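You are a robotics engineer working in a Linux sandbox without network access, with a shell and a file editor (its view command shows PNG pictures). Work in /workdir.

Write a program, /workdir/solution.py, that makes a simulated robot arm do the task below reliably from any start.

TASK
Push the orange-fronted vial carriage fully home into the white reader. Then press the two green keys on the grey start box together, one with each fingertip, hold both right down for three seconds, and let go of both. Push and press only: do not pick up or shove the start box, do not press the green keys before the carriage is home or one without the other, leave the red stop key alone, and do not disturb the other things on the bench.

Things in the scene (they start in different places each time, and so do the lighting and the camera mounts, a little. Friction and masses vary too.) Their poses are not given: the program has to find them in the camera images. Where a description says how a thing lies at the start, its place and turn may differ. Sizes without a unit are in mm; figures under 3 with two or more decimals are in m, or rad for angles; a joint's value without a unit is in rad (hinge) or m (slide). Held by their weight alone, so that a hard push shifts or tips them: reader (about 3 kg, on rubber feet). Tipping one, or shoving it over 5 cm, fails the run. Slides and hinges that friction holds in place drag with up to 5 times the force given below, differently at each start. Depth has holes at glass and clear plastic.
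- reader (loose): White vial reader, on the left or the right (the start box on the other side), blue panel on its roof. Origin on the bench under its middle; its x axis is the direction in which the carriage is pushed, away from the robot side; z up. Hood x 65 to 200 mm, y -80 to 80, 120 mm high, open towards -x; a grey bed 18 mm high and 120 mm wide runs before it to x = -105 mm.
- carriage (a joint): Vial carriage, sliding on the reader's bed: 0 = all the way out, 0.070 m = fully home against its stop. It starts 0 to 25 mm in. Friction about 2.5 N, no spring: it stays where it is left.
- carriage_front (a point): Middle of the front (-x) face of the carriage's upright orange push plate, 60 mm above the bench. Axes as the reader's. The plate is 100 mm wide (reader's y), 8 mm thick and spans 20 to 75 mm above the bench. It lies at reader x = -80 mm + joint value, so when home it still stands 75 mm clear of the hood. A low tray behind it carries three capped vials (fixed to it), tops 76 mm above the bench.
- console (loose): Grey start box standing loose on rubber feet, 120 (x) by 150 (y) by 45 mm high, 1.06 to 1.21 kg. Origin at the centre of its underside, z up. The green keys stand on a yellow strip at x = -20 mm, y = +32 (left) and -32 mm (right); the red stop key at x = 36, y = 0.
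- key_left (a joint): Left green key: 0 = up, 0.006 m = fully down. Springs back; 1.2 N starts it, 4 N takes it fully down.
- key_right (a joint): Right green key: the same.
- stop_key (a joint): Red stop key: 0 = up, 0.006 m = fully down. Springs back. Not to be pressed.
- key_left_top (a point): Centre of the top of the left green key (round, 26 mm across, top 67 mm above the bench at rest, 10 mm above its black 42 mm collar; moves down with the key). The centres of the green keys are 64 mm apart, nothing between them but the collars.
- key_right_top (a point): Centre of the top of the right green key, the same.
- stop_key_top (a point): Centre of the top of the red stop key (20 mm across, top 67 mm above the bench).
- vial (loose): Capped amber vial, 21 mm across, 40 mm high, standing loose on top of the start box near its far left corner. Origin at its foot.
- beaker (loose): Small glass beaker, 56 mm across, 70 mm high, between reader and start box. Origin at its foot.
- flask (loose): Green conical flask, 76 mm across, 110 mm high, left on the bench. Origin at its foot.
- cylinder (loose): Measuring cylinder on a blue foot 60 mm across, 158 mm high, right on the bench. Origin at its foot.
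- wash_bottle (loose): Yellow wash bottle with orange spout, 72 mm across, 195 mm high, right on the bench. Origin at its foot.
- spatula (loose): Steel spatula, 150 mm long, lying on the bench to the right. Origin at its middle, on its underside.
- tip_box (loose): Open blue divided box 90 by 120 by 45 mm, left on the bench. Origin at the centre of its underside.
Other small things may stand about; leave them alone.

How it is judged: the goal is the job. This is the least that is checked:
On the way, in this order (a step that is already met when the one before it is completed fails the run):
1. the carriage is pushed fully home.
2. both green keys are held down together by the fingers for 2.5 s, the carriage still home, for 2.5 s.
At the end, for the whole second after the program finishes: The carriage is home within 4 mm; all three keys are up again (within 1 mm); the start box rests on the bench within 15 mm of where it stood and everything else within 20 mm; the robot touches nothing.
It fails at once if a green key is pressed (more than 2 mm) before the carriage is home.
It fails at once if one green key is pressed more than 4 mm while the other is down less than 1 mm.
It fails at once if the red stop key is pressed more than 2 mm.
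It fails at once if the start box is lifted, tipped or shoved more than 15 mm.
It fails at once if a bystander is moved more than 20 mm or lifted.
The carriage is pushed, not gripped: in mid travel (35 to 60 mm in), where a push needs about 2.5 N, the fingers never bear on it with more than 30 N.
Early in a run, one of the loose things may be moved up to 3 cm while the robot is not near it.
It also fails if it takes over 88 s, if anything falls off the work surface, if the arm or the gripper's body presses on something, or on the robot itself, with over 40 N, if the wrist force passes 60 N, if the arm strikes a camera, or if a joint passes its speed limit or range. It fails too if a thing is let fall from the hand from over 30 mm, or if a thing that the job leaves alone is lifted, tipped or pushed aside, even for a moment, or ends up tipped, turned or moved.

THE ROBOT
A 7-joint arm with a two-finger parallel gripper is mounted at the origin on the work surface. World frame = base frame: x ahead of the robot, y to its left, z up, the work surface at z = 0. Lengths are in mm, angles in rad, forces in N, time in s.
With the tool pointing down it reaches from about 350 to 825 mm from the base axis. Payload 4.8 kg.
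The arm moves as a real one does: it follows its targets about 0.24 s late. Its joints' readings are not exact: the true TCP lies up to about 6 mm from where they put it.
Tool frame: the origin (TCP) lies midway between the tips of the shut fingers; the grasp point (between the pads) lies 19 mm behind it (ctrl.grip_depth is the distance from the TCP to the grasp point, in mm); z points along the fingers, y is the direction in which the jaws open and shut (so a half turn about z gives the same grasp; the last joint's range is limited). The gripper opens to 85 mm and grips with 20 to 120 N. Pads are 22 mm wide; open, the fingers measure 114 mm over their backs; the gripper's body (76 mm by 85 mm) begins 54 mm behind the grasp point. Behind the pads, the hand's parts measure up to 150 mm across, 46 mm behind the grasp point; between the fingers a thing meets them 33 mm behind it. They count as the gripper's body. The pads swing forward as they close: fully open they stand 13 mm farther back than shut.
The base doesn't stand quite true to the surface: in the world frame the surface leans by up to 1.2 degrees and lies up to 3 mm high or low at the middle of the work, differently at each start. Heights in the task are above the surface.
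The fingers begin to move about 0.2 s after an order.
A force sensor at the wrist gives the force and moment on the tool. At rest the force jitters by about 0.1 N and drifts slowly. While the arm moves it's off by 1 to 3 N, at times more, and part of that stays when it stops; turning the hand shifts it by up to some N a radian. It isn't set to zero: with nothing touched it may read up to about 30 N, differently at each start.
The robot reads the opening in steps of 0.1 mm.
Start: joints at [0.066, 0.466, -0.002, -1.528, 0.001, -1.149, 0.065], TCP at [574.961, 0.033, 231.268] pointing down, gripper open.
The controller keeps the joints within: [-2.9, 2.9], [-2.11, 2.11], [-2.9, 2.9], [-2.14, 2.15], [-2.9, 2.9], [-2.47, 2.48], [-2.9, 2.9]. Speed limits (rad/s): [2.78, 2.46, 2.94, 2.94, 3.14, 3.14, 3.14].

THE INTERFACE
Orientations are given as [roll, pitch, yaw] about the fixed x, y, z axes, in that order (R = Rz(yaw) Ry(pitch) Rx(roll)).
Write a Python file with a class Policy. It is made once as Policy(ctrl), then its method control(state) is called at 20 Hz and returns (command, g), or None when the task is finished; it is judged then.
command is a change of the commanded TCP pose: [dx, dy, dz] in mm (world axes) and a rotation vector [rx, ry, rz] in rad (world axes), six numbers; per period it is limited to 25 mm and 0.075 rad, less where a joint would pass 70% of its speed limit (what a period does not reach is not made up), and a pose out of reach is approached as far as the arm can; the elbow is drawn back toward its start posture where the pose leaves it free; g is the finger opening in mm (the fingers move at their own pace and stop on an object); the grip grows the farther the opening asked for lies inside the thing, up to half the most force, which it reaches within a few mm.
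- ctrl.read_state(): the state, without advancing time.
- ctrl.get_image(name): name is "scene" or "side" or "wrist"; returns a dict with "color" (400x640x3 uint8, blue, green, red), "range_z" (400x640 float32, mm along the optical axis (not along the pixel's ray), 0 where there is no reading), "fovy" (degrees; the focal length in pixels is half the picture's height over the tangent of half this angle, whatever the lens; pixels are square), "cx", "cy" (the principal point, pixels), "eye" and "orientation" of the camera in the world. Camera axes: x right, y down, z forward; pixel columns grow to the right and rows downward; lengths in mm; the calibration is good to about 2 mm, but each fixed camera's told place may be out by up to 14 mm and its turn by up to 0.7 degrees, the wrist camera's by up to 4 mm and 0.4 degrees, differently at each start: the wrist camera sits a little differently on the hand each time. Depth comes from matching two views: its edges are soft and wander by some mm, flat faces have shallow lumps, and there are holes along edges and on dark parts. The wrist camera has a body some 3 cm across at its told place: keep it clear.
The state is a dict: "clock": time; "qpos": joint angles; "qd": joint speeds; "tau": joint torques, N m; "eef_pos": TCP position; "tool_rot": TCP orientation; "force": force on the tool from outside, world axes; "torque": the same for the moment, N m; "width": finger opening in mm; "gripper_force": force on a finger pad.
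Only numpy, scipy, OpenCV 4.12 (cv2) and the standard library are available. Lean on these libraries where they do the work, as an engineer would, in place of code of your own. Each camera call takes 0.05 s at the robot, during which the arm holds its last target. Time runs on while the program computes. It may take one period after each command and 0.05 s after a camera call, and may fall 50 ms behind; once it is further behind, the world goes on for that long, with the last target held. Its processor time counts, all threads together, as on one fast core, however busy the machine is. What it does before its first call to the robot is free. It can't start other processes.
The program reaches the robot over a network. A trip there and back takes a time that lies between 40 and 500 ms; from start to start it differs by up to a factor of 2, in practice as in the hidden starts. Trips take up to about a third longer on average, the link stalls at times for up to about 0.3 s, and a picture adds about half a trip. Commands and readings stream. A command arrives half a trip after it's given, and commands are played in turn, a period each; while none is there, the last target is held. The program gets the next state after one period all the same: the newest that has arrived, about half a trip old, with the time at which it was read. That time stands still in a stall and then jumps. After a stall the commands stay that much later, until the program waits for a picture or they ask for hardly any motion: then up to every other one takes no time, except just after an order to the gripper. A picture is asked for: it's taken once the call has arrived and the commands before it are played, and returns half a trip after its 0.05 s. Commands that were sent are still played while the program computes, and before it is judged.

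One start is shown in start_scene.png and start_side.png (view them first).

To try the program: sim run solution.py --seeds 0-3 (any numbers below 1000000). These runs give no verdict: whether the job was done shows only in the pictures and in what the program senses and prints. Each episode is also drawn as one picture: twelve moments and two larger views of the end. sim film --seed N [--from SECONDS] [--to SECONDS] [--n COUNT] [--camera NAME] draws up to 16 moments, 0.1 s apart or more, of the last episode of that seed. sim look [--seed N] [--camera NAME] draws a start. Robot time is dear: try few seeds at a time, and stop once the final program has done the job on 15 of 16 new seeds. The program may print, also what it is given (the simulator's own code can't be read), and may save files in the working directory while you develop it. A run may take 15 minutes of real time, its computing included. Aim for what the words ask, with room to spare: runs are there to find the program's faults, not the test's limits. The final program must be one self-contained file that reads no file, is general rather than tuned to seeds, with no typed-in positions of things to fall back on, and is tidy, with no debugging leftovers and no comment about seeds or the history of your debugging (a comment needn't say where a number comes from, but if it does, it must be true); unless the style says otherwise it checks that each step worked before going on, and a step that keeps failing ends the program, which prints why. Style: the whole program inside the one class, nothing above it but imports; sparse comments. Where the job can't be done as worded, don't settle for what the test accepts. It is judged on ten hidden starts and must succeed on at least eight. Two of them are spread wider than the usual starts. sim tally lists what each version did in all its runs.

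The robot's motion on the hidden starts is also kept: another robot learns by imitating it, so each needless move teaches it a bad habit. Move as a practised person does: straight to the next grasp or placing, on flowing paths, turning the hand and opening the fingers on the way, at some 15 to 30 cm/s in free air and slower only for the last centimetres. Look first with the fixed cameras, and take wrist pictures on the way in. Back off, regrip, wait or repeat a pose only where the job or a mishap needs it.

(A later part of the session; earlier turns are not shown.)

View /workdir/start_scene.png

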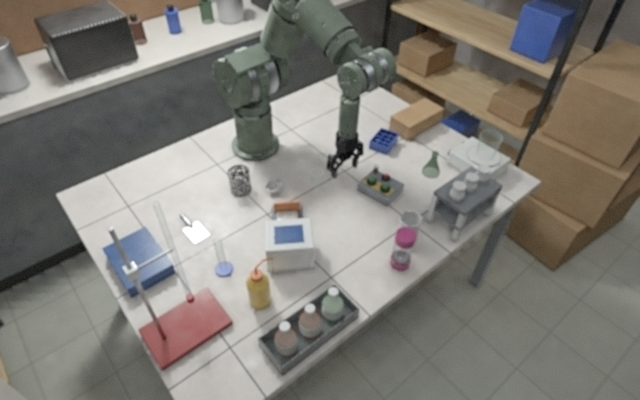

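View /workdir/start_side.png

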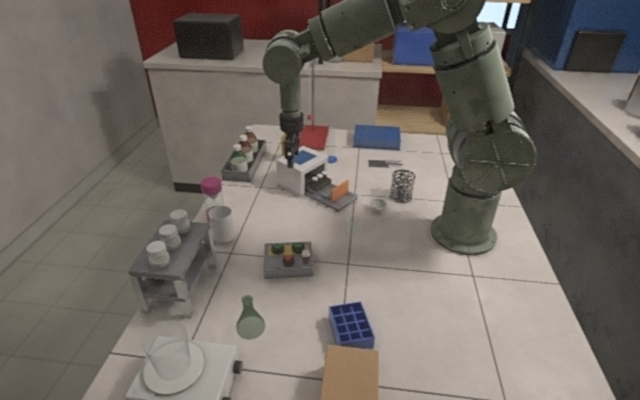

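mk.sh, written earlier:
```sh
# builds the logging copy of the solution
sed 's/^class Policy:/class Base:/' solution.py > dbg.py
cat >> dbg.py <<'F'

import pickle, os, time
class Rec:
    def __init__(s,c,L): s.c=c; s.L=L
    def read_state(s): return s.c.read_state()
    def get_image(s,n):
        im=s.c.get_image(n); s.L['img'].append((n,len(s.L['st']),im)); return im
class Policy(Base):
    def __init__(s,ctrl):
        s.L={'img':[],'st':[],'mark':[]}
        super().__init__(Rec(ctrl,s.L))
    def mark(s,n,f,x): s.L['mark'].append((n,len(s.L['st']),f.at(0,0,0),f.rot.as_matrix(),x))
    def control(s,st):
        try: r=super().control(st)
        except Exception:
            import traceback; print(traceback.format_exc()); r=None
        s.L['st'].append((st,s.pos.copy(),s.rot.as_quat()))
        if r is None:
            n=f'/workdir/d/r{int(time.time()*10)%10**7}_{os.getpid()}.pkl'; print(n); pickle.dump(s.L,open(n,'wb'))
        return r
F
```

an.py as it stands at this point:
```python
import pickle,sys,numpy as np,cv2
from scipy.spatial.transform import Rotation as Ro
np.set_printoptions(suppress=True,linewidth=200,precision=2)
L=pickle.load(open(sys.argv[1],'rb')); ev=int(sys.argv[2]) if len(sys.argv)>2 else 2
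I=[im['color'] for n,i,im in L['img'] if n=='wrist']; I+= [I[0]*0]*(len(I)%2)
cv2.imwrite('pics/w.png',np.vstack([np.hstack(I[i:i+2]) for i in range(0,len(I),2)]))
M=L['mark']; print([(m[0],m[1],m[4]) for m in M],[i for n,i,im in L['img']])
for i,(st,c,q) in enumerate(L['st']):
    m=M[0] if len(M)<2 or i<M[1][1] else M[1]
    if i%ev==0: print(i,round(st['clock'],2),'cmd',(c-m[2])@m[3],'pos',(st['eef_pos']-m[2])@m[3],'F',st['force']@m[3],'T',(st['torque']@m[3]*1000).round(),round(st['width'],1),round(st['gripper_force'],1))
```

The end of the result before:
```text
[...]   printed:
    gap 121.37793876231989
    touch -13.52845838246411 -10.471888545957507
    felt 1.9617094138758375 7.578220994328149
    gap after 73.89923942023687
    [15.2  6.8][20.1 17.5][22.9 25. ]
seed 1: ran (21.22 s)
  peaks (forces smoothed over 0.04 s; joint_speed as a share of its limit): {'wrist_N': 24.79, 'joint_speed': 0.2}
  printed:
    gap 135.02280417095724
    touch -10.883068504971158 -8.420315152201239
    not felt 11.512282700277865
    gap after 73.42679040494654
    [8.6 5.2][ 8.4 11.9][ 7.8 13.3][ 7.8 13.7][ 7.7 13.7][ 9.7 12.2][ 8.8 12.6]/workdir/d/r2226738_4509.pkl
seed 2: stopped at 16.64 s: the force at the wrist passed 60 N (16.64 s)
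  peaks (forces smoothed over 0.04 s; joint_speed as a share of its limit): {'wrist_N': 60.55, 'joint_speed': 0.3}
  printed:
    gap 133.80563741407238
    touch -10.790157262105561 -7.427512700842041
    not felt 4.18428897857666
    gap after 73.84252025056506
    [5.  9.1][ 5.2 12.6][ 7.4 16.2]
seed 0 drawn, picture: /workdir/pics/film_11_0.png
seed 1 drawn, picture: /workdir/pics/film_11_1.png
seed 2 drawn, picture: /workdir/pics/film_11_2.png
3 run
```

```bash
cd /workdir; python3 an.py d/r2226738_4509.pkl 3 | sed -n '1p;15,130p'; python3 - <<'E'
s=open('/workdir/mk.sh').read()
s=s.replace("im=s.c.get_image(n); s.L['img'].append((n,len(s.L['st']),im)); return im","im=s.c.get_image(n); s.L['img'].append((n,len(s.L['st']),im)); put('img',s.L['img'][-1]); return im")
s=s.replace("class Rec:","NAME=f'/workdir/d/r{int(time.time()*10)%10**7}_{os.getpid()}.pkl'; OUT=open(NAME,'wb'); print(NAME)\ndef put(k,v): pickle.dump((k,v),OUT); OUT.flush()\nclass Rec:")
s=s.replace("s.L['mark'].append((n,len(s.L['st']),f.at(0,0,0),f.rot.as_matrix(),x))","put('mark',(n,len(s.L['st']),f.at(0,0,0),f.rot.as_matrix(),x))")
a=s.index("        if r is None or"); b=s.index("        return r")
s=s[:a]+"        put('st',s.L['st'][-1])\n"+s[b:]
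open('/workdir/mk.sh','w').write(s)
open('/workdir/ld.py','w').write('''import pickle
def load(n):
    L={'img':[],'st':[],'mark':[]}; f=open(n,'rb')
    try:
        while 1: k,v=pickle.load(f); L[k].append(v)
    except EOFError: return L
''')
s=open('/workdir/an.py').read().replace("L=pickle.load(open(sys.argv[1],'rb'))","from ld import load\nL=load(sys.argv[1])");open('/workdir/an.py','w').write(s)
E
sh mk.sh; sim run dbg.py --seeds 2
```

```text
[('push', 23, np.float64(49.022804170957244)), ('press', 180, 61.0)] [0, 0, 23, 136, 180]
39 2.72 cmd [-29.    -0.17  85.09] pos [ -3.69  -7.28 163.28] F [ 0.44 -5.25 -1.16] T [ -4.  54. -61.] 57.0 0.0
42 2.86 cmd [-23.27  -0.01  66.26] pos [-16.37  -6.06 144.76] F [ 1.05 -3.64 -1.96] T [ -1.  35. -81.] 57.0 0.0
45 3.02 cmd [-17.   0.  60.] pos [-25.17  -4.73 118.7 ] F [ 0.09 -4.31 -2.18] T [-14.  25. -65.] 57.0 0.0
48 3.17 cmd [-11.    0.   57.3] pos [-27.95  -3.96  93.51] F [ 0.11 -3.72 -1.64] T [-10.  17. -54.] 57.0 0.0
51 3.3 cmd [-5.   0.  54.6] pos [-27.08  -4.54  75.33] F [ 0.42 -3.81 -2.48] T [-61.  10. -61.] 57.0 0.0
54 3.47 cmd [ 4.    0.   52.35] pos [-25.2   -0.13  60.26] F [-0.24 -3.65 -2.1 ] T [ 16.  54. -55.] 57.0 0.0
57 3.61 cmd [13.  0. 51.] pos [-14.63   0.54  58.27] F [ 0.64 -3.89 -3.09] T [-16.   7. -49.] 57.0 0.0
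60 3.75 cmd [22.    0.   49.65] pos [-5.79  0.19 57.44] F [-10.54  -1.29   8.56] T [ 775. 2073.  359.] 57.0 5.8
63 3.9 cmd [31.   0.  48.3] pos [ 3.3   0.3  54.87] F [-11.89  -2.25   8.09] T [ 597. 1995.  320.] 57.0 5.7
66 4.06 cmd [38.44  0.   47.18] pos [12.56  0.87 52.73] F [-11.06  -1.02   8.53] T [ 775. 2024.  351.] 57.0 5.8
69 4.2 cmd [41.73  0.   46.69] pos [20.96  0.9  51.36] F [-11.72  -2.3    8.22] T [ 694. 2014.  332.] 57.0 5.8
72 4.34 cmd [43.12  0.   46.39] pos [29.45  0.97 50.13] F [-11.42  -1.88   8.72] T [ 725. 2011.  352.] 57.0 5.8
75 4.5 cmd [43.71  0.   46.09] pos [37.34  0.93 48.68] F [-11.09  -1.61   8.65] T [ 693. 1959.  344.] 57.0 5.7
78 4.66 cmd [44.09  0.   45.79] pos [41.72  1.02 47.73] F [-10.82  -2.05   8.46] T [ 745. 1931.  338.] 57.0 5.6
81 4.81 cmd [44.46  0.   45.49] pos [43.96  1.   47.59] F [-11.17  -1.43   8.63] T [ 742. 1945.  332.] 57.0 5.7
84 4.96 cmd [44.84  0.   45.19] pos [45.12  1.07 47.57] F [-11.5   -2.26   8.04] T [ 647. 1953.  338.] 57.0 5.7
87 5.1 cmd [45.21  0.   44.89] pos [45.78  1.07 47.44] F [-11.28  -2.29   8.92] T [ 613. 1942.  334.] 57.0 5.7
90 5.27 cmd [45.59  0.   44.59] pos [46.3   1.11 47.14] F [-11.19  -2.65   8.95] T [ 522. 1937.  318.] 57.0 5.7
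93 5.38 cmd [45.96  0.   44.29] pos [46.58  1.19 46.91] F [-11.38  -3.05   9.34] T [ 503. 1935.  317.] 57.0 5.7
96 5.55 cmd [46.34  0.   43.99] pos [47.01  1.28 46.54] F [-10.93  -3.32   8.71] T [ 430. 1910.  332.] 57.0 5.6
99 5.7 cmd [46.71  0.   43.69] pos [47.48  1.39 46.25] F [-11.53  -3.58   9.31] T [ 406. 1942.  318.] 57.0 5.7
102 5.84 cmd [47.09  0.   43.39] pos [47.79  1.45 45.96] F [-11.08  -3.56   8.47] T [ 393. 1911.  307.] 57.0 5.6
105 6.0 cmd [47.46  0.   43.09] pos [48.2   1.57 45.7 ] F [-11.8   -3.79   8.99] T [ 377. 1927.  311.] 57.0 5.7
108 6.16 cmd [47.84  0.   42.79] pos [48.62  1.66 45.34] F [-11.11  -3.46   8.53] T [ 402. 1908.  317.] 57.0 5.6
111 6.31 cmd [48.21  0.   42.49] pos [49.01  1.82 45.01] F [-11.56  -3.49   9.05] T [ 415. 1934.  320.] 57.0 5.7
114 6.47 cmd [48.59  0.   42.19] pos [49.4   1.93 44.69] F [-11.27  -3.33   7.64] T [ 403. 1911.  331.] 57.0 5.6
117 6.6 cmd [48.96  0.   41.89] pos [49.71  1.96 44.46] F [-11.42  -3.34   9.16] T [ 417. 1936.  336.] 57.0 5.7
120 6.77 cmd [49.34  0.   41.59] pos [50.14  2.09 44.16] F [-11.13  -3.45   7.88] T [ 407. 1925.  326.] 57.0 5.6
123 6.92 cmd [49.71  0.   41.29] pos [50.55  2.17 43.89] F [-11.51  -3.06   9.  ] T [ 456. 1931.  328.] 57.0 5.7
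126 7.05 cmd [50.09  0.   40.99] pos [50.83  2.22 43.6 ] F [-10.87  -3.26   8.82] T [ 447. 1921.  322.] 57.0 5.6
129 7.22 cmd [50.46  0.   40.69] pos [51.21  2.29 43.25] F [-11.01  -3.06   8.36] T [ 463. 1910.  316.] 57.0 5.6
132 7.32 cmd [50.84  0.   40.39] pos [51.47  2.31 43.06] F [-11.18  -3.37   8.36] T [ 464. 1888.  315.] 57.0 5.6
135 7.52 cmd [47.84  0.   40.39] pos [52.03  2.43 42.65] F [-11.59  -3.13   9.52] T [ 485. 1932.  333.] 57.0 5.7
138 7.92 cmd [42.85  0.16 47.74] pos [52.2   2.57 42.24] F [-11.89  -3.08   9.88] T [ 509. 2012.  344.] 57.0 6.0
141 8.08 cmd [38.58  2.64 69.59] pos [52.19  2.55 42.25] F [-11.82  -3.12   9.97] T [ 529. 1997.  349.] 57.0 6.0
144 8.27 cmd [ 39.53  12.8  103.46] pos [52.21  2.54 42.32] F [-12.39  -3.67   3.21] T [ 223. 2169.  347.] 57.0 6.2
147 8.41 cmd [ 46.32  33.05 135.89] pos [50.84  3.08 47.16] F [ 1.7  -4.57 -2.  ] T [-31. -23. -59.] 57.0 0.0
150 8.55 cmd [ 56.97  61.6  159.98] pos [43.44  5.65 65.95] F [-0.43 -3.24 -2.84] T [-40.  23. -56.] 57.0 0.0
153 8.71 cmd [ 69.52  95.08 175.39] pos [39.56 14.93 98.74] F [-0.1  -4.66 -2.7 ] T [-33.  54. -59.] 57.0 0.0
156 8.84 cmd [ 82.74 130.5  184.88] pos [ 43.37  29.63 126.85] F [ 0.61 -5.95 -1.16] T [-29.  13. -69.] 57.0 0.0
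159 8.99 cmd [ 96.16 166.7  190.24] pos [ 53.14  52.93 153.19] F [-0.18 -5.38 -1.87] T [-41.  40. -63.] 57.0 0.0
162 9.16 cmd [109.59 203.25 192.38] pos [ 66.21  88.29 172.4 ] F [-0.02 -3.81 -0.82] T [-20.  18. -66.] 57.0 0.0
165 9.31 cmd [122.92 239.88 191.75] pos [ 78.89 122.68 183.23] F [ 0.95 -3.95 -1.98] T [-21.  29. -76.] 57.0 0.0
168 9.46 cmd [135.9  276.02 188.63] pos [ 92.4  158.21 191.62] F [-0.36 -2.6  -2.74] T [-18.  26. -59.] 57.0 0.0
171 9.57 cmd [146.1  304.81 184.34] pos [102.64 184.25 196.71] F [ 0.56 -2.93 -0.31] T [-25.  25. -70.] 57.0 0.0
174 9.72 cmd [152.83 324.03 180.55] pos [116.13 220.63 198.51] F [ 0.46 -4.51 -1.02] T [-19.  43. -60.] 57.0 0.0
177 9.91 cmd [156.23 333.81 178.32] pos [132.62 266.   194.94] F [ 0.24 -3.82 -1.9 ] T [ -9.  43. -54.] 57.0 0.0
180 10.07 cmd [ 12.55   1.58 176.44] pos [ 31.71  35.8  187.07] F [-1.15  3.96 -1.63] T [-21. -20. -60.] 57.0 0.0
183 10.54 cmd [  9.7    1.22 163.25] pos [ 13.17   3.79 179.58] F [ 0.36  3.94 -1.97] T [  6. -36. -68.] 57.0 0.0
186 10.69 cmd [  5.03   0.63 138.19] pos [ 12.55   2.94 179.97] F [ 0.38  4.23 -1.7 ] T [ 10. -36. -72.] 57.0 0.0
189 10.84 cmd [  1.56   0.2  111.42] pos [ 13.17   2.04 176.25] F [ 1.29  3.17 -0.92] T [  0. -77. -61.] 57.0 0.0
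192 10.99 cmd [ 0.16  0.02 86.85] pos [  9.64   1.06 164.43] F [ 0.55  4.63 -0.53] T [ 18. -22. -44.] 57.0 0.0
195 11.13 cmd [ 0.    0.   71.86] pos [  5.55   1.15 143.7 ] F [ 0.31  3.49 -1.78] T [ 16. -31. -70.] 57.0 0.0
198 11.28 cmd [ 0.  0. 67.] pos [  2.43   0.03 115.12] F [-0.02  2.63 -1.6 ] T [ 11. -14. -75.] 57.0 0.0
201 11.44 cmd [-0.  0. 67.] pos [-2.39 -0.87 91.37] F [ 0.97  4.87 -2.91] T [ 16. -16. -60.] 57.0 0.0
204 11.58 cmd [-0.  0. 67.] pos [-3.47 -1.81 78.48] F [ 0.71  3.4  -2.04] T [ -0.  -7. -64.] 57.0 0.0
207 11.72 cmd [-0.  0. 67.] pos [-1.44 -0.84 72.18] F [ 0.84  4.46 -1.89] T [ 35. -26. -65.] 57.0 0.0
210 11.88 cmd [-0.    0.   65.96] pos [-1.84  0.15 70.96] F [ 0.63  3.98 -1.57] T [ 21. -12. -63.] 57.0 0.0
213 12.05 cmd [-0.    0.   64.67] pos [-1.52  0.68 69.67] F [ 0.04  4.25 -1.75] T [ 13. -12. -62.] 57.0 0.0
216 12.2 cmd [-0.    0.   63.21] pos [-1.07  1.19 68.21] F [ 0.22  3.75 -1.53] T [ 19.  -9. -48.] 57.0 0.0
219 12.35 cmd [-0.    0.   61.94] pos [-0.84  1.43 66.94] F [ 0.05  4.32 -1.67] T [ 22. -23. -77.] 57.0 0.0
222 12.45 cmd [-0.    0.   61.17] pos [-0.6   0.73 66.09] F [ 0.37  3.93 -1.27] T [ 16. -10. -67.] 57.0 0.0
225 12.65 cmd [ 0.   -0.   59.32] pos [-0.56  0.46 64.32] F [ 0.28  3.7  -0.99] T [ 19. -19. -61.] 57.0 0.0
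228 12.79 cmd [ 0.  -0.  57.9] pos [-0.4   0.31 62.9 ] F [ 0.72  3.87 -1.35] T [  3. -13. -71.] 57.0 0.0
231 12.95 cmd [ 0.   -0.   56.66] pos [-0.4   0.29 61.66] F [ 0.15  3.73 -1.21] T [ 17.  -4. -65.] 57.0 0.0
234 13.1 cmd [-0.   -0.   55.99] pos [-0.53  0.29 60.41] F [0.89 3.4  1.07] T [-19. -99. -75.] 57.0 1.3
237 13.24 cmd [-0.    0.   55.81] pos [-0.52  0.2  59.1 ] F [0.68 3.76 2.28] T [-13. -98. -67.] 57.0 1.9
240 13.37 cmd [-0.    0.   55.63] pos [-0.49  0.18 57.97] F [0.64 3.64 3.45] T [ -7. -91. -53.] 57.0 2.4
243 13.55 cmd [-0.    0.   55.45] pos [-0.52  0.22 56.98] F [0.29 3.65 4.36] T [ -6.  -2. -70.] 57.0 2.9
246 13.69 cmd [-0.    0.   55.27] pos [-0.54  0.22 56.7 ] F [0.06 3.77 4.35] T [-17.  21. -71.] 57.0 3.0
249 13.83 cmd [-0.    0.   55.09] pos [-0.55  0.25 56.55] F [-0.43  3.8   4.38] T [-15.  95. -62.] 57.0 3.1
252 13.99 cmd [-0.    0.   54.91] pos [-0.53  0.21 56.37] F [-1.09  3.65  4.68] T [-29. 222. -65.] 57.0 3.2
255 14.12 cmd [-0.    0.   54.73] pos [-0.49  0.22 56.11] F [-1.63  3.55  4.88] T [-23. 326. -79.] 57.0 3.2
258 14.29 cmd [-0.    0.   54.55] pos [-0.47  0.2  55.88] F [-2.27  3.39  5.21] T [-27. 475. -80.] 57.0 3.4
261 14.45 cmd [-0.    0.   54.38] pos [-0.51  0.28 55.68] F [-2.53  3.37  5.27] T [-30. 597. -72.] 57.0 3.5
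264 14.59 cmd [-0.   0.  54.2] pos [-0.49  0.2  55.49] F [-3.2   3.47  5.34] T [-38. 676. -72.] 57.0 3.5
267 14.74 cmd [-0.    0.   54.02] pos [-0.48  0.25 55.33] F [-3.51  3.56  5.76] T [-25. 735. -78.] 57.0 3.6
270 14.86 cmd [-0.    0.   53.84] pos [-0.49  0.25 55.2 ] F [-3.93  3.48  5.84] T [-29. 815. -82.] 57.0 3.7
273 15.03 cmd [-0.    0.   53.66] pos [-0.47  0.26 54.97] F [-4.18  3.6   6.56] T [ -11.  876. -100.] 57.0 4.1
276 15.19 cmd [-0.    0.   53.56] pos [-0.45  0.24 54.88] F [-3.83  3.14  9.48] T [-13. 828. -90.] 57.0 5.6
279 15.35 cmd [-0.    0.   53.49] pos [-0.51  0.24 54.84] F [-3.58  2.82 12.28] T [-57. 769. -91.] 57.0 6.9
282 15.47 cmd [-0.    0.   53.48] pos [-0.48  0.2  54.81] F [-3.55  3.25 14.64] T [ -42.  772. -105.] 57.0 8.1
285 15.63 cmd [-0.    0.   53.48] pos [-0.49  0.23 54.78] F [-4.51  4.82 16.82] T [ 187.  999. -170.] 57.0 9.3
288 15.79 cmd [-0.    0.   53.48] pos [-0.44  0.2  54.73] F [-5.61  5.73 18.5 ] T [ 275. 1184. -198.] 57.0 10.1
291 15.94 cmd [-0.    0.   53.48] pos [-0.42  0.2  54.74] F [-5.97  5.78 18.62] T [ 250. 1260. -205.] 57.0 10.2
294 16.08 cmd [-0.    0.   53.48] pos [-0.44  0.18 54.75] F [-6.11  5.5  18.95] T [ 192. 1332. -221.] 57.0 10.3
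297 16.24 cmd [-0.    0.   53.49] pos [-0.48  0.23 54.79] F [-6.28  5.06 19.29] T [  98. 1336. -222.] 57.0 10.5
300 16.38 cmd [-0.    0.   53.49] pos [-0.45  0.2  54.74] F [-6.49  4.87 19.62] T [  46. 1390. -219.] 57.0 10.6
303 16.54 cmd [-0.   0.  53.5] pos [-0.42  0.2  54.76] F [-6.59  4.48 19.69] T [ -33. 1434. -209.] 57.0 10.6
306 16.69 cmd [-0.    0.   53.51] pos [-0.41  0.21 54.74] F [-6.81  4.1  19.85] T [-120. 1468. -225.] 57.0 10.7
309 16.84 cmd [-0.    0.   53.52] pos [-0.43  0.24 54.77] F [-6.83  3.7  19.76] T [-190. 1475. -207.] 57.0 10.7
312 16.98 cmd [-0.    0.   53.53] pos [-0.44  0.22 54.73] F [-6.84  3.5  19.83] T [-238. 1465. -224.] 57.0 10.7
315 17.12 cmd [-0.    0.   53.54] pos [-0.43  0.28 54.74] F [-6.85  3.28 19.8 ] T [-258. 1490. -214.] 57.0 10.7
318 17.3 cmd [-0.    0.   53.55] pos [-0.44  0.23 54.74] F [-6.78  3.18 19.72] T [-272. 1466. -228.] 57.0 10.7
321 17.44 cmd [-0.    0.   53.56] pos [-0.43  0.24 54.73] F [-6.86  3.32 19.77] T [-251. 1480. -223.] 57.0 10.7
324 17.6 cmd [-0.    0.   53.57] pos [-0.41  0.23 54.72] F [-6.89  3.36 19.8 ] T [-267. 1484. -203.] 57.0 10.7
327 17.75 cmd [-0.    0.   53.58] pos [-0.4   0.19 54.75] F [-8.15  7.34 20.41] T [ 561. 1715. -196.] 57.0 10.9
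330 17.88 cmd [-0.    0.   53.58] pos [-0.38  0.15 54.7 ] F [-8.38  8.09 20.46] T [ 715. 1759. -197.] 57.0 11.0
333 18.05 cmd [-0.    0.   53.58] pos [-0.39  0.11 54.72] F [-8.44  7.98 20.42] T [ 716. 1752. -228.] 57.0 11.0
336 18.17 cmd [-0.    0.   53.58] pos [-0.44  0.11 54.74] F [-8.33  8.06 20.41] T [ 707. 1753. -241.] 57.0 11.0
339 18.35 cmd [-0.    0.   53.59] pos [-0.37  0.24 54.73] F [-9.22  5.4  19.96] T [ 184. 1910. -223.] 57.0 10.7
342 18.49 cmd [-0.    0.   53.59] pos [-0.39  0.21 54.78] F [-11.65   6.15  19.79] T [ 384. 2423. -192.] 57.0 10.6
345 18.63 cmd [-0.    0.   62.59] pos [-0.37  0.21 54.75] F [-11.8    6.23  19.69] T [ 397. 2438. -221.] 57.0 10.6
348 18.8 cmd [-0.    0.   83.59] pos [-0.39  0.16 54.78] F [-11.7    6.34  19.65] T [ 412. 2427. -203.] 57.0 10.6
351 18.95 cmd [ -0.     0.   103.07] pos [-0.37  0.17 54.75] F [-11.81   6.29  19.62] T [ 410. 2417. -198.] 57.0 10.6
354 19.07 cmd [ -0.    0.  112.6] pos [ 2.55 -0.   55.64] F [-5.07  4.79  4.46] T [  84. 1169.  -68.] 57.0 3.4
357 19.24 cmd [ -0.     0.   113.59] pos [ 7.56  0.49 70.07] F [-0.26  4.58 -2.63] T [ 12. -52. -69.] 57.0 0.0
360 19.38 cmd [ -0.     0.   113.59] pos [ 1.6   0.04 94.65] F [-0.55  4.77 -1.38] T [ 35.   7. -76.] 57.0 0.0
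363 19.51 cmd [ -0.     0.   113.59] pos [ -1.88  -1.47 110.36] F [-0.07  3.38 -1.04] T [  0.   1. -52.] 57.0 0.0
366 19.69 cmd [ -0.     0.   113.59] pos [ -0.9   -0.24 114.62] F [ 0.9   4.01 -1.58] T [ 26. -14. -68.] 57.0 0.0
seed 2: stopped at 16.64 s: the force at the wrist passed 60 N (16.64 s)
  peaks (forces smoothed over 0.04 s; joint_speed as a share of its limit): {'wrist_N': 60.55, 'joint_speed': 0.3}
  printed:
    /workdir/d/r2226927_6791.pkl
    gap 133.80563741407238
    touch -10.790157262105561 -7.427512700842041
    not felt 4.18428897857666
    gap after 73.84252025056506
    [5.  9.1][ 5.2 12.6][ 7.4 16.2]
seed 2 drawn, picture: /workdir/pics/film_12_2.png
1 run
```

```bash
cd /workdir; python3 an.py d/r2226927_6791.pkl 3 | sed -n '1p;18,130p'
```

View /workdir/pics/w.png

```text
[('push', 26, np.float64(47.80563741407238)), ('press', 202, 61.0)] [0, 0, 26, 151, 202]
48 3.08 cmd [-17.23   0.    60.12] pos [-22.14   9.4  117.22] F [ 0.23 -1.19 -6.1 ] T [84. 11.  6.] 57.0 0.0
51 3.23 cmd [-13.   -0.   58.2] pos [-24.88   6.86  90.79] F [ 1.19 -3.67 -6.69] T [68.  3.  8.] 57.0 0.0
54 3.38 cmd [-7.  -0.  55.5] pos [-23.34   4.39  71.7 ] F [-0.08 -1.9  -5.25] T [117.  -7.  14.] 57.0 0.0
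57 3.53 cmd [ 1.  -0.  52.8] pos [-20.75  -1.66  60.32] F [ 1.34 -1.11 -5.76] T [ 92. -15.  13.] 57.0 0.0
60 3.68 cmd [10.    0.   51.45] pos [-13.83  -2.79  58.4 ] F [ 0.11 -3.03 -5.37] T [85. -2. 20.] 57.0 0.0
63 3.83 cmd [19.   0.  50.1] pos [-3.85 -0.8  57.63] F [-4.77 -2.8  -0.8 ] T [ -0. 742. 122.] 57.0 2.2
66 3.98 cmd [28.    0.   48.75] pos [ 4.55  1.59 53.94] F [-3.22 -0.59 -2.05] T [203. 685. 159.] 57.0 2.1
69 4.13 cmd [36.25  0.   47.51] pos [12.21  1.32 51.26] F [-4.74 -0.41 -1.91] T [554. 760. 184.] 57.0 2.3
72 4.26 cmd [40.16  0.   46.93] pos [19.86  0.8  50.34] F [-3.27  0.5  -1.74] T [541. 740. 174.] 57.0 2.2
75 4.43 cmd [41.81  0.   46.62] pos [30.35  0.5  49.33] F [-4.28 -0.37 -1.8 ] T [451. 706. 183.] 57.0 2.2
78 4.56 cmd [42.51  0.   46.32] pos [36.03  0.22 48.24] F [-3.62  0.04 -2.04] T [465. 695. 170.] 57.0 2.1
81 4.72 cmd [42.88  0.   46.02] pos [39.93 -0.05 47.25] F [-3.5  -0.55 -1.77] T [433. 671. 156.] 57.0 2.1
84 4.73 cmd [43.26  0.   45.72] pos [40.1   0.   47.26] F [-3.32 -0.59 -1.45] T [417. 680. 164.] 57.0 2.1
87 5.03 cmd [43.63  0.   45.42] pos [42.7   0.02 47.27] F [-4.07 -1.97 -3.3 ] T [133. 702. 148.] 57.0 2.1
90 5.17 cmd [44.01  0.   45.12] pos [43.32  0.03 47.11] F [-3.81 -1.83 -1.86] T [200. 690. 148.] 57.0 2.1
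93 5.33 cmd [44.38  0.   44.82] pos [43.71  0.05 46.76] F [-3.9  -0.62 -1.8 ] T [407. 685. 155.] 57.0 2.1
96 5.47 cmd [44.76  0.   44.52] pos [43.86  0.14 46.32] F [-3.94 -2.1  -1.66] T [156. 660. 146.] 57.0 2.0
99 5.63 cmd [45.13  0.   44.22] pos [44.14  0.13 45.84] F [-4.15 -0.94 -1.55] T [348. 668. 146.] 57.0 2.1
102 5.75 cmd [45.51  0.   43.92] pos [44.46  0.16 45.66] F [-3.85 -1.04 -1.54] T [362. 647. 156.] 57.0 2.1
105 5.92 cmd [45.88  0.   43.62] pos [44.88  0.12 45.35] F [-4.09 -0.68 -1.46] T [442. 667. 163.] 57.0 2.1
108 6.08 cmd [46.26  0.   43.32] pos [45.21  0.06 45.  ] F [-4.2  -0.3  -1.38] T [469. 661. 164.] 57.0 2.1
111 6.23 cmd [46.63  0.   43.02] pos [45.61 -0.01 44.7 ] F [-3.92 -0.19 -1.66] T [486. 663. 171.] 57.0 2.1
114 6.38 cmd [47.01  0.   42.72] pos [46.04 -0.2  44.4 ] F [-3.99  0.84 -2.4 ] T [654. 665. 195.] 57.0 2.1
117 6.53 cmd [47.38  0.   42.42] pos [46.56 -0.32 44.19] F [-3.49 -0.98 -1.59] T [370. 650. 151.] 57.0 2.0
120 6.68 cmd [47.76  0.   42.12] pos [46.69 -0.25 43.76] F [-4.11 -1.25 -1.91] T [313. 663. 142.] 57.0 2.1
123 6.82 cmd [48.13  0.   41.82] pos [47.09 -0.2  43.53] F [-3.54 -0.98 -1.44] T [322. 660. 157.] 57.0 2.1
126 6.98 cmd [48.51  0.   41.52] pos [47.45 -0.23 43.2 ] F [-3.78 -0.67 -1.55] T [410. 663. 160.] 57.0 2.1
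129 7.1 cmd [48.88  0.   41.22] pos [47.79 -0.24 43.01] F [-3.99 -0.38 -1.61] T [455. 666. 154.] 57.0 2.1
132 7.27 cmd [49.26  0.   40.92] pos [48.07 -0.24 42.65] F [-4.11 -2.19 -1.21] T [172. 655. 138.] 57.0 2.1
135 7.42 cmd [49.63  0.   40.62] pos [48.3  -0.17 42.23] F [-4.17 -1.59 -1.54] T [274. 657. 152.] 57.0 2.1
138 7.56 cmd [50.01  0.   40.32] pos [48.66 -0.09 42.04] F [-4.04 -1.21 -1.4 ] T [309. 648. 148.] 57.0 2.1
141 7.73 cmd [50.38  0.   40.02] pos [49.07 -0.07 41.71] F [-4.15 -1.12 -1.8 ] T [344. 643. 153.] 57.0 2.1
144 7.88 cmd [50.76  0.   39.72] pos [49.47 -0.07 41.34] F [-4.43 -0.98 -1.67] T [387. 662. 153.] 57.0 2.1
147 8.02 cmd [51.13  0.   39.42] pos [50.45 -0.13 40.98] F [-3.92 -1.03 -1.42] T [370. 648. 160.] 57.0 2.1
150 8.17 cmd [48.13  0.   39.42] pos [50.9  -0.15 40.64] F [-3.82 -0.78 -1.62] T [418. 655. 162.] 57.0 2.1
153 8.57 cmd [43.14 -0.2  46.77] pos [51.23 -0.1  40.39] F [-13.48  -2.79   2.92] T [ 186. 2295.  445.] 57.0 6.9
156 8.71 cmd [38.6  -3.39 68.47] pos [51.3  -0.08 40.38] F [-15.77  -3.84   3.54] T [  35. 2669.  515.] 57.0 8.0
159 8.87 cmd [ 38.27 -16.05 101.48] pos [51.3  0.  41. ] F [-1.68 -2.25 -7.76] T [-78. 377.  71.] 57.0 1.0
162 9.0 cmd [ 42.13 -39.71 132.04] pos [47.72 -0.14 48.98] F [-1.22 -1.61 -6.69] T [126. -12.   7.] 57.0 0.0
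165 9.16 cmd [ 48.21 -70.86 154.51] pos [41.78 -7.56 77.13] F [ 0.7  -2.73 -7.74] T [101.   5.   1.] 57.0 0.0
168 9.31 cmd [  55.21 -106.15  169.43] pos [ 43.25 -18.21 112.11] F [ 0.79 -0.96 -5.47] T [142.  17.  12.] 57.0 0.0
171 9.45 cmd [  62.5  -143.16  179.26] pos [ 48.59 -40.53 139.76] F [ 1.24 -0.61 -5.  ] T [109.  12.   6.] 57.0 0.0
174 9.62 cmd [  69.85 -180.91  185.71] pos [ 55.55 -75.91 162.49] F [ 0.   -2.43 -6.73] T [117.   6.  17.] 57.0 0.0
177 9.76 cmd [  77.16 -219.01  189.63] pos [  62.09 -109.56  175.53] F [ 0.14 -2.7  -7.03] T [103.  12.  -2.] 57.0 0.0
180 9.91 cmd [  84.38 -257.29  191.49] pos [  68.86 -144.44  184.73] F [ 0.88 -2.91 -5.67] T [76. -1. 12.] 57.0 0.0
183 10.07 cmd [  91.47 -295.63  191.57] pos [  74.28 -177.23  189.83] F [ 0.15 -1.94 -3.58] T [116.  -7.  14.] 57.0 0.0
186 10.22 cmd [  98.39 -333.98  190.  ] pos [  78.45 -213.94  191.73] F [ 0.57 -2.22 -5.53] T [102. -12.   1.] 57.0 0.0
189 10.37 cmd [ 105.1  -372.27  186.85] pos [  82.68 -252.14  193.54] F [ 0.18 -2.66 -5.81] T [94. 13. 12.] 57.0 0.0
192 10.5 cmd [ 110.51 -404.13  183.  ] pos [  90.21 -285.7   196.72] F [-0.06 -1.38 -4.91] T [102. -13.  13.] 57.0 0.0
195 10.67 cmd [ 114.12 -426.02  179.67] pos [  98.23 -327.98  195.77] F [ 0.87 -1.03 -7.46] T [106.  -4.  19.] 57.0 0.0
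198 10.81 cmd [ 116.06 -437.99  177.6 ] pos [ 103.99 -363.87  192.58] F [ 0.28 -1.94 -6.02] T [102. -16.  22.] 57.0 0.0
201 10.97 cmd [ 116.46 -440.51  177.14] pos [ 108.55 -399.44  188.69] F [ 0.02 -1.29 -5.99] T [64. -3.  5.] 57.0 0.0
204 11.38 cmd [  4.44 -18.05 172.66] pos [  5.54 -24.42 182.53] F [-0.5   2.54 -6.33] T [-97.  20.  18.] 57.0 0.0
207 11.53 cmd [  2.8  -11.37 151.24] pos [  5.17 -22.85 181.89] F [-0.48  1.73 -6.02] T [-97.  19.  16.] 57.0 0.0
210 11.7 cmd [  1.2   -4.88 125.09] pos [  4.72 -21.4  179.78] F [ 0.23  1.03 -5.6 ] T [-127.  -18.    6.] 57.0 0.0
213 11.83 cmd [ 0.24 -0.96 98.43] pos [ -1.02 -16.71 170.61] F [-0.86  2.42 -4.89] T [-114.   -3.   -5.] 57.0 0.0
216 11.98 cmd [ 0.01 -0.05 78.28] pos [ -1.7  -10.33 148.09] F [ 0.44  1.21 -4.31] T [-91.  15.  13.] 57.0 0.0
219 12.14 cmd [ 0.   -0.   68.23] pos [  0.4   -4.8  118.81] F [-0.51  1.14 -7.19] T [-103.    8.    1.] 57.0 0.0
222 12.3 cmd [-0. -0. 67.] pos [ 0.68 -1.32 93.43] F [-0.95  2.1  -5.88] T [-95.  11.   6.] 57.0 0.0
225 12.44 cmd [-0. -0. 67.] pos [ 0.79 -0.73 77.93] F [-1.05  1.63 -5.98] T [-90.   7.  15.] 57.0 0.0
228 12.59 cmd [-0. -0. 66.] pos [ 0.13 -0.59 70.88] F [-0.39  2.16 -6.56] T [-93.   8.  11.] 57.0 0.0
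231 12.73 cmd [-0.    0.   64.81] pos [-0.91 -0.2  69.81] F [-0.72  1.83 -5.68] T [-95.  11.  16.] 57.0 0.0
234 12.89 cmd [-0.   -0.   64.23] pos [-1.27 -0.04 69.23] F [ 0.    1.5  -5.81] T [-111.   14.    3.] 57.0 0.0
237 13.05 cmd [-0.   -0.   62.68] pos [-1.09 -0.   67.68] F [-0.47  1.38 -5.77] T [-105.    8.   23.] 57.0 0.0
240 13.2 cmd [-0.   -0.   60.63] pos [-0.5  -0.06 65.63] F [-0.51  1.9  -6.01] T [-98.  11.  23.] 57.0 0.0
243 13.35 cmd [-0.   0.  59.3] pos [-0.4  -0.09 64.3 ] F [-0.4   1.67 -6.17] T [-104.    5.   -0.] 57.0 0.0
246 13.47 cmd [-0.    0.   58.23] pos [-0.54 -0.04 63.23] F [-0.53  1.8  -5.86] T [-102.   19.    0.] 57.0 0.0
249 13.65 cmd [-0.   -0.   58.05] pos [-0.59 -0.04 61.34] F [-0.57  1.28 -2.11] T [-180.   -5.   18.] 57.0 1.8
252 13.78 cmd [-0.   -0.   57.87] pos [-0.53  0.   60.02] F [-0.9   1.27 -1.32] T [-200.   77.   25.] 57.0 2.4
255 13.95 cmd [-0.   -0.   57.69] pos [-0.55 -0.04 59.16] F [-1.01  1.05 -0.5 ] T [-204.  110.   26.] 57.0 2.8
258 14.1 cmd [-0.   -0.   57.51] pos [-0.57 -0.   58.88] F [-0.96  0.97 -0.22] T [-232.   60.   26.] 57.0 2.9
261 14.24 cmd [-0.   -0.   57.33] pos [-0.61 -0.01 58.66] F [-0.7   0.88 -0.09] T [-241.   46.   31.] 57.0 3.0
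264 14.4 cmd [-0.   -0.   57.15] pos [-0.55  0.03 58.42] F [-0.83  0.95  0.03] T [-228.   51.   34.] 57.0 3.1
267 14.55 cmd [-0.   -0.   56.97] pos [-0.55 -0.02 58.18] F [-0.61  0.84  0.25] T [-227.   40.   15.] 57.0 3.2
270 14.68 cmd [-0.   -0.   56.79] pos [-0.61 -0.05 58.04] F [-0.75  0.63  0.55] T [-250.   47.   29.] 57.0 3.3
273 14.84 cmd [-0.   -0.   56.61] pos [-0.63 -0.04 57.86] F [-0.65  0.8   0.63] T [-246.   44.   20.] 57.0 3.4
276 15.0 cmd [-0.   -0.   56.43] pos [-0.58 -0.09 57.66] F [-0.55  0.67  0.93] T [-245.   37.   33.] 57.0 3.5
279 15.14 cmd [-0.   -0.   56.26] pos [-0.57  0.03 57.5 ] F [-0.52  0.58  1.13] T [-259.   17.   16.] 57.0 3.5
282 15.3 cmd [-0.   -0.   56.08] pos [-0.58 -0.02 57.34] F [-0.33  0.58  1.27] T [-265.   33.   18.] 57.0 3.6
285 15.44 cmd [-0.   -0.   55.92] pos [-0.59 -0.03 57.19] F [-0.38  0.47  1.48] T [-265.   17.   35.] 57.0 3.7
288 15.57 cmd [-0.   -0.   55.76] pos [-0.54  0.   57.06] F [-0.06  0.48  1.63] T [-275.  -15.   20.] 57.0 3.7
291 15.73 cmd [-0.   -0.   55.63] pos [-0.58 -0.02 56.94] F [0.44 0.1  4.93] T [-455. -120.   25.] 57.0 5.3
294 15.9 cmd [-0.   -0.   55.56] pos [-0.58 -0.   56.91] F [ 1.26 -1.01  8.3 ] T [-735. -251.   41.] 57.0 7.1
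297 16.05 cmd [-0.   -0.   55.49] pos [-0.61 -0.05 56.82] F [ 2.25  0.67 11.11] T [-534. -425.   36.] 57.0 8.4
300 16.2 cmd [-0.   -0.   55.46] pos [-0.66  0.05 56.7 ] F [ 5.3  -2.68 17.83] T [-1213. -1027.    69.] 57.0 11.8
303 16.33 cmd [-0.   -0.   55.51] pos [-0.7   0.09 56.54] F [10.5  -6.89 28.66] T [-1947. -2034.   119.] 57.0 17.2
306 16.5 cmd [-0.   -0.   55.61] pos [-0.79  0.14 56.36] F [ 17.05 -11.37  41.77] T [-2771. -3295.   185.] 57.0 23.9
```

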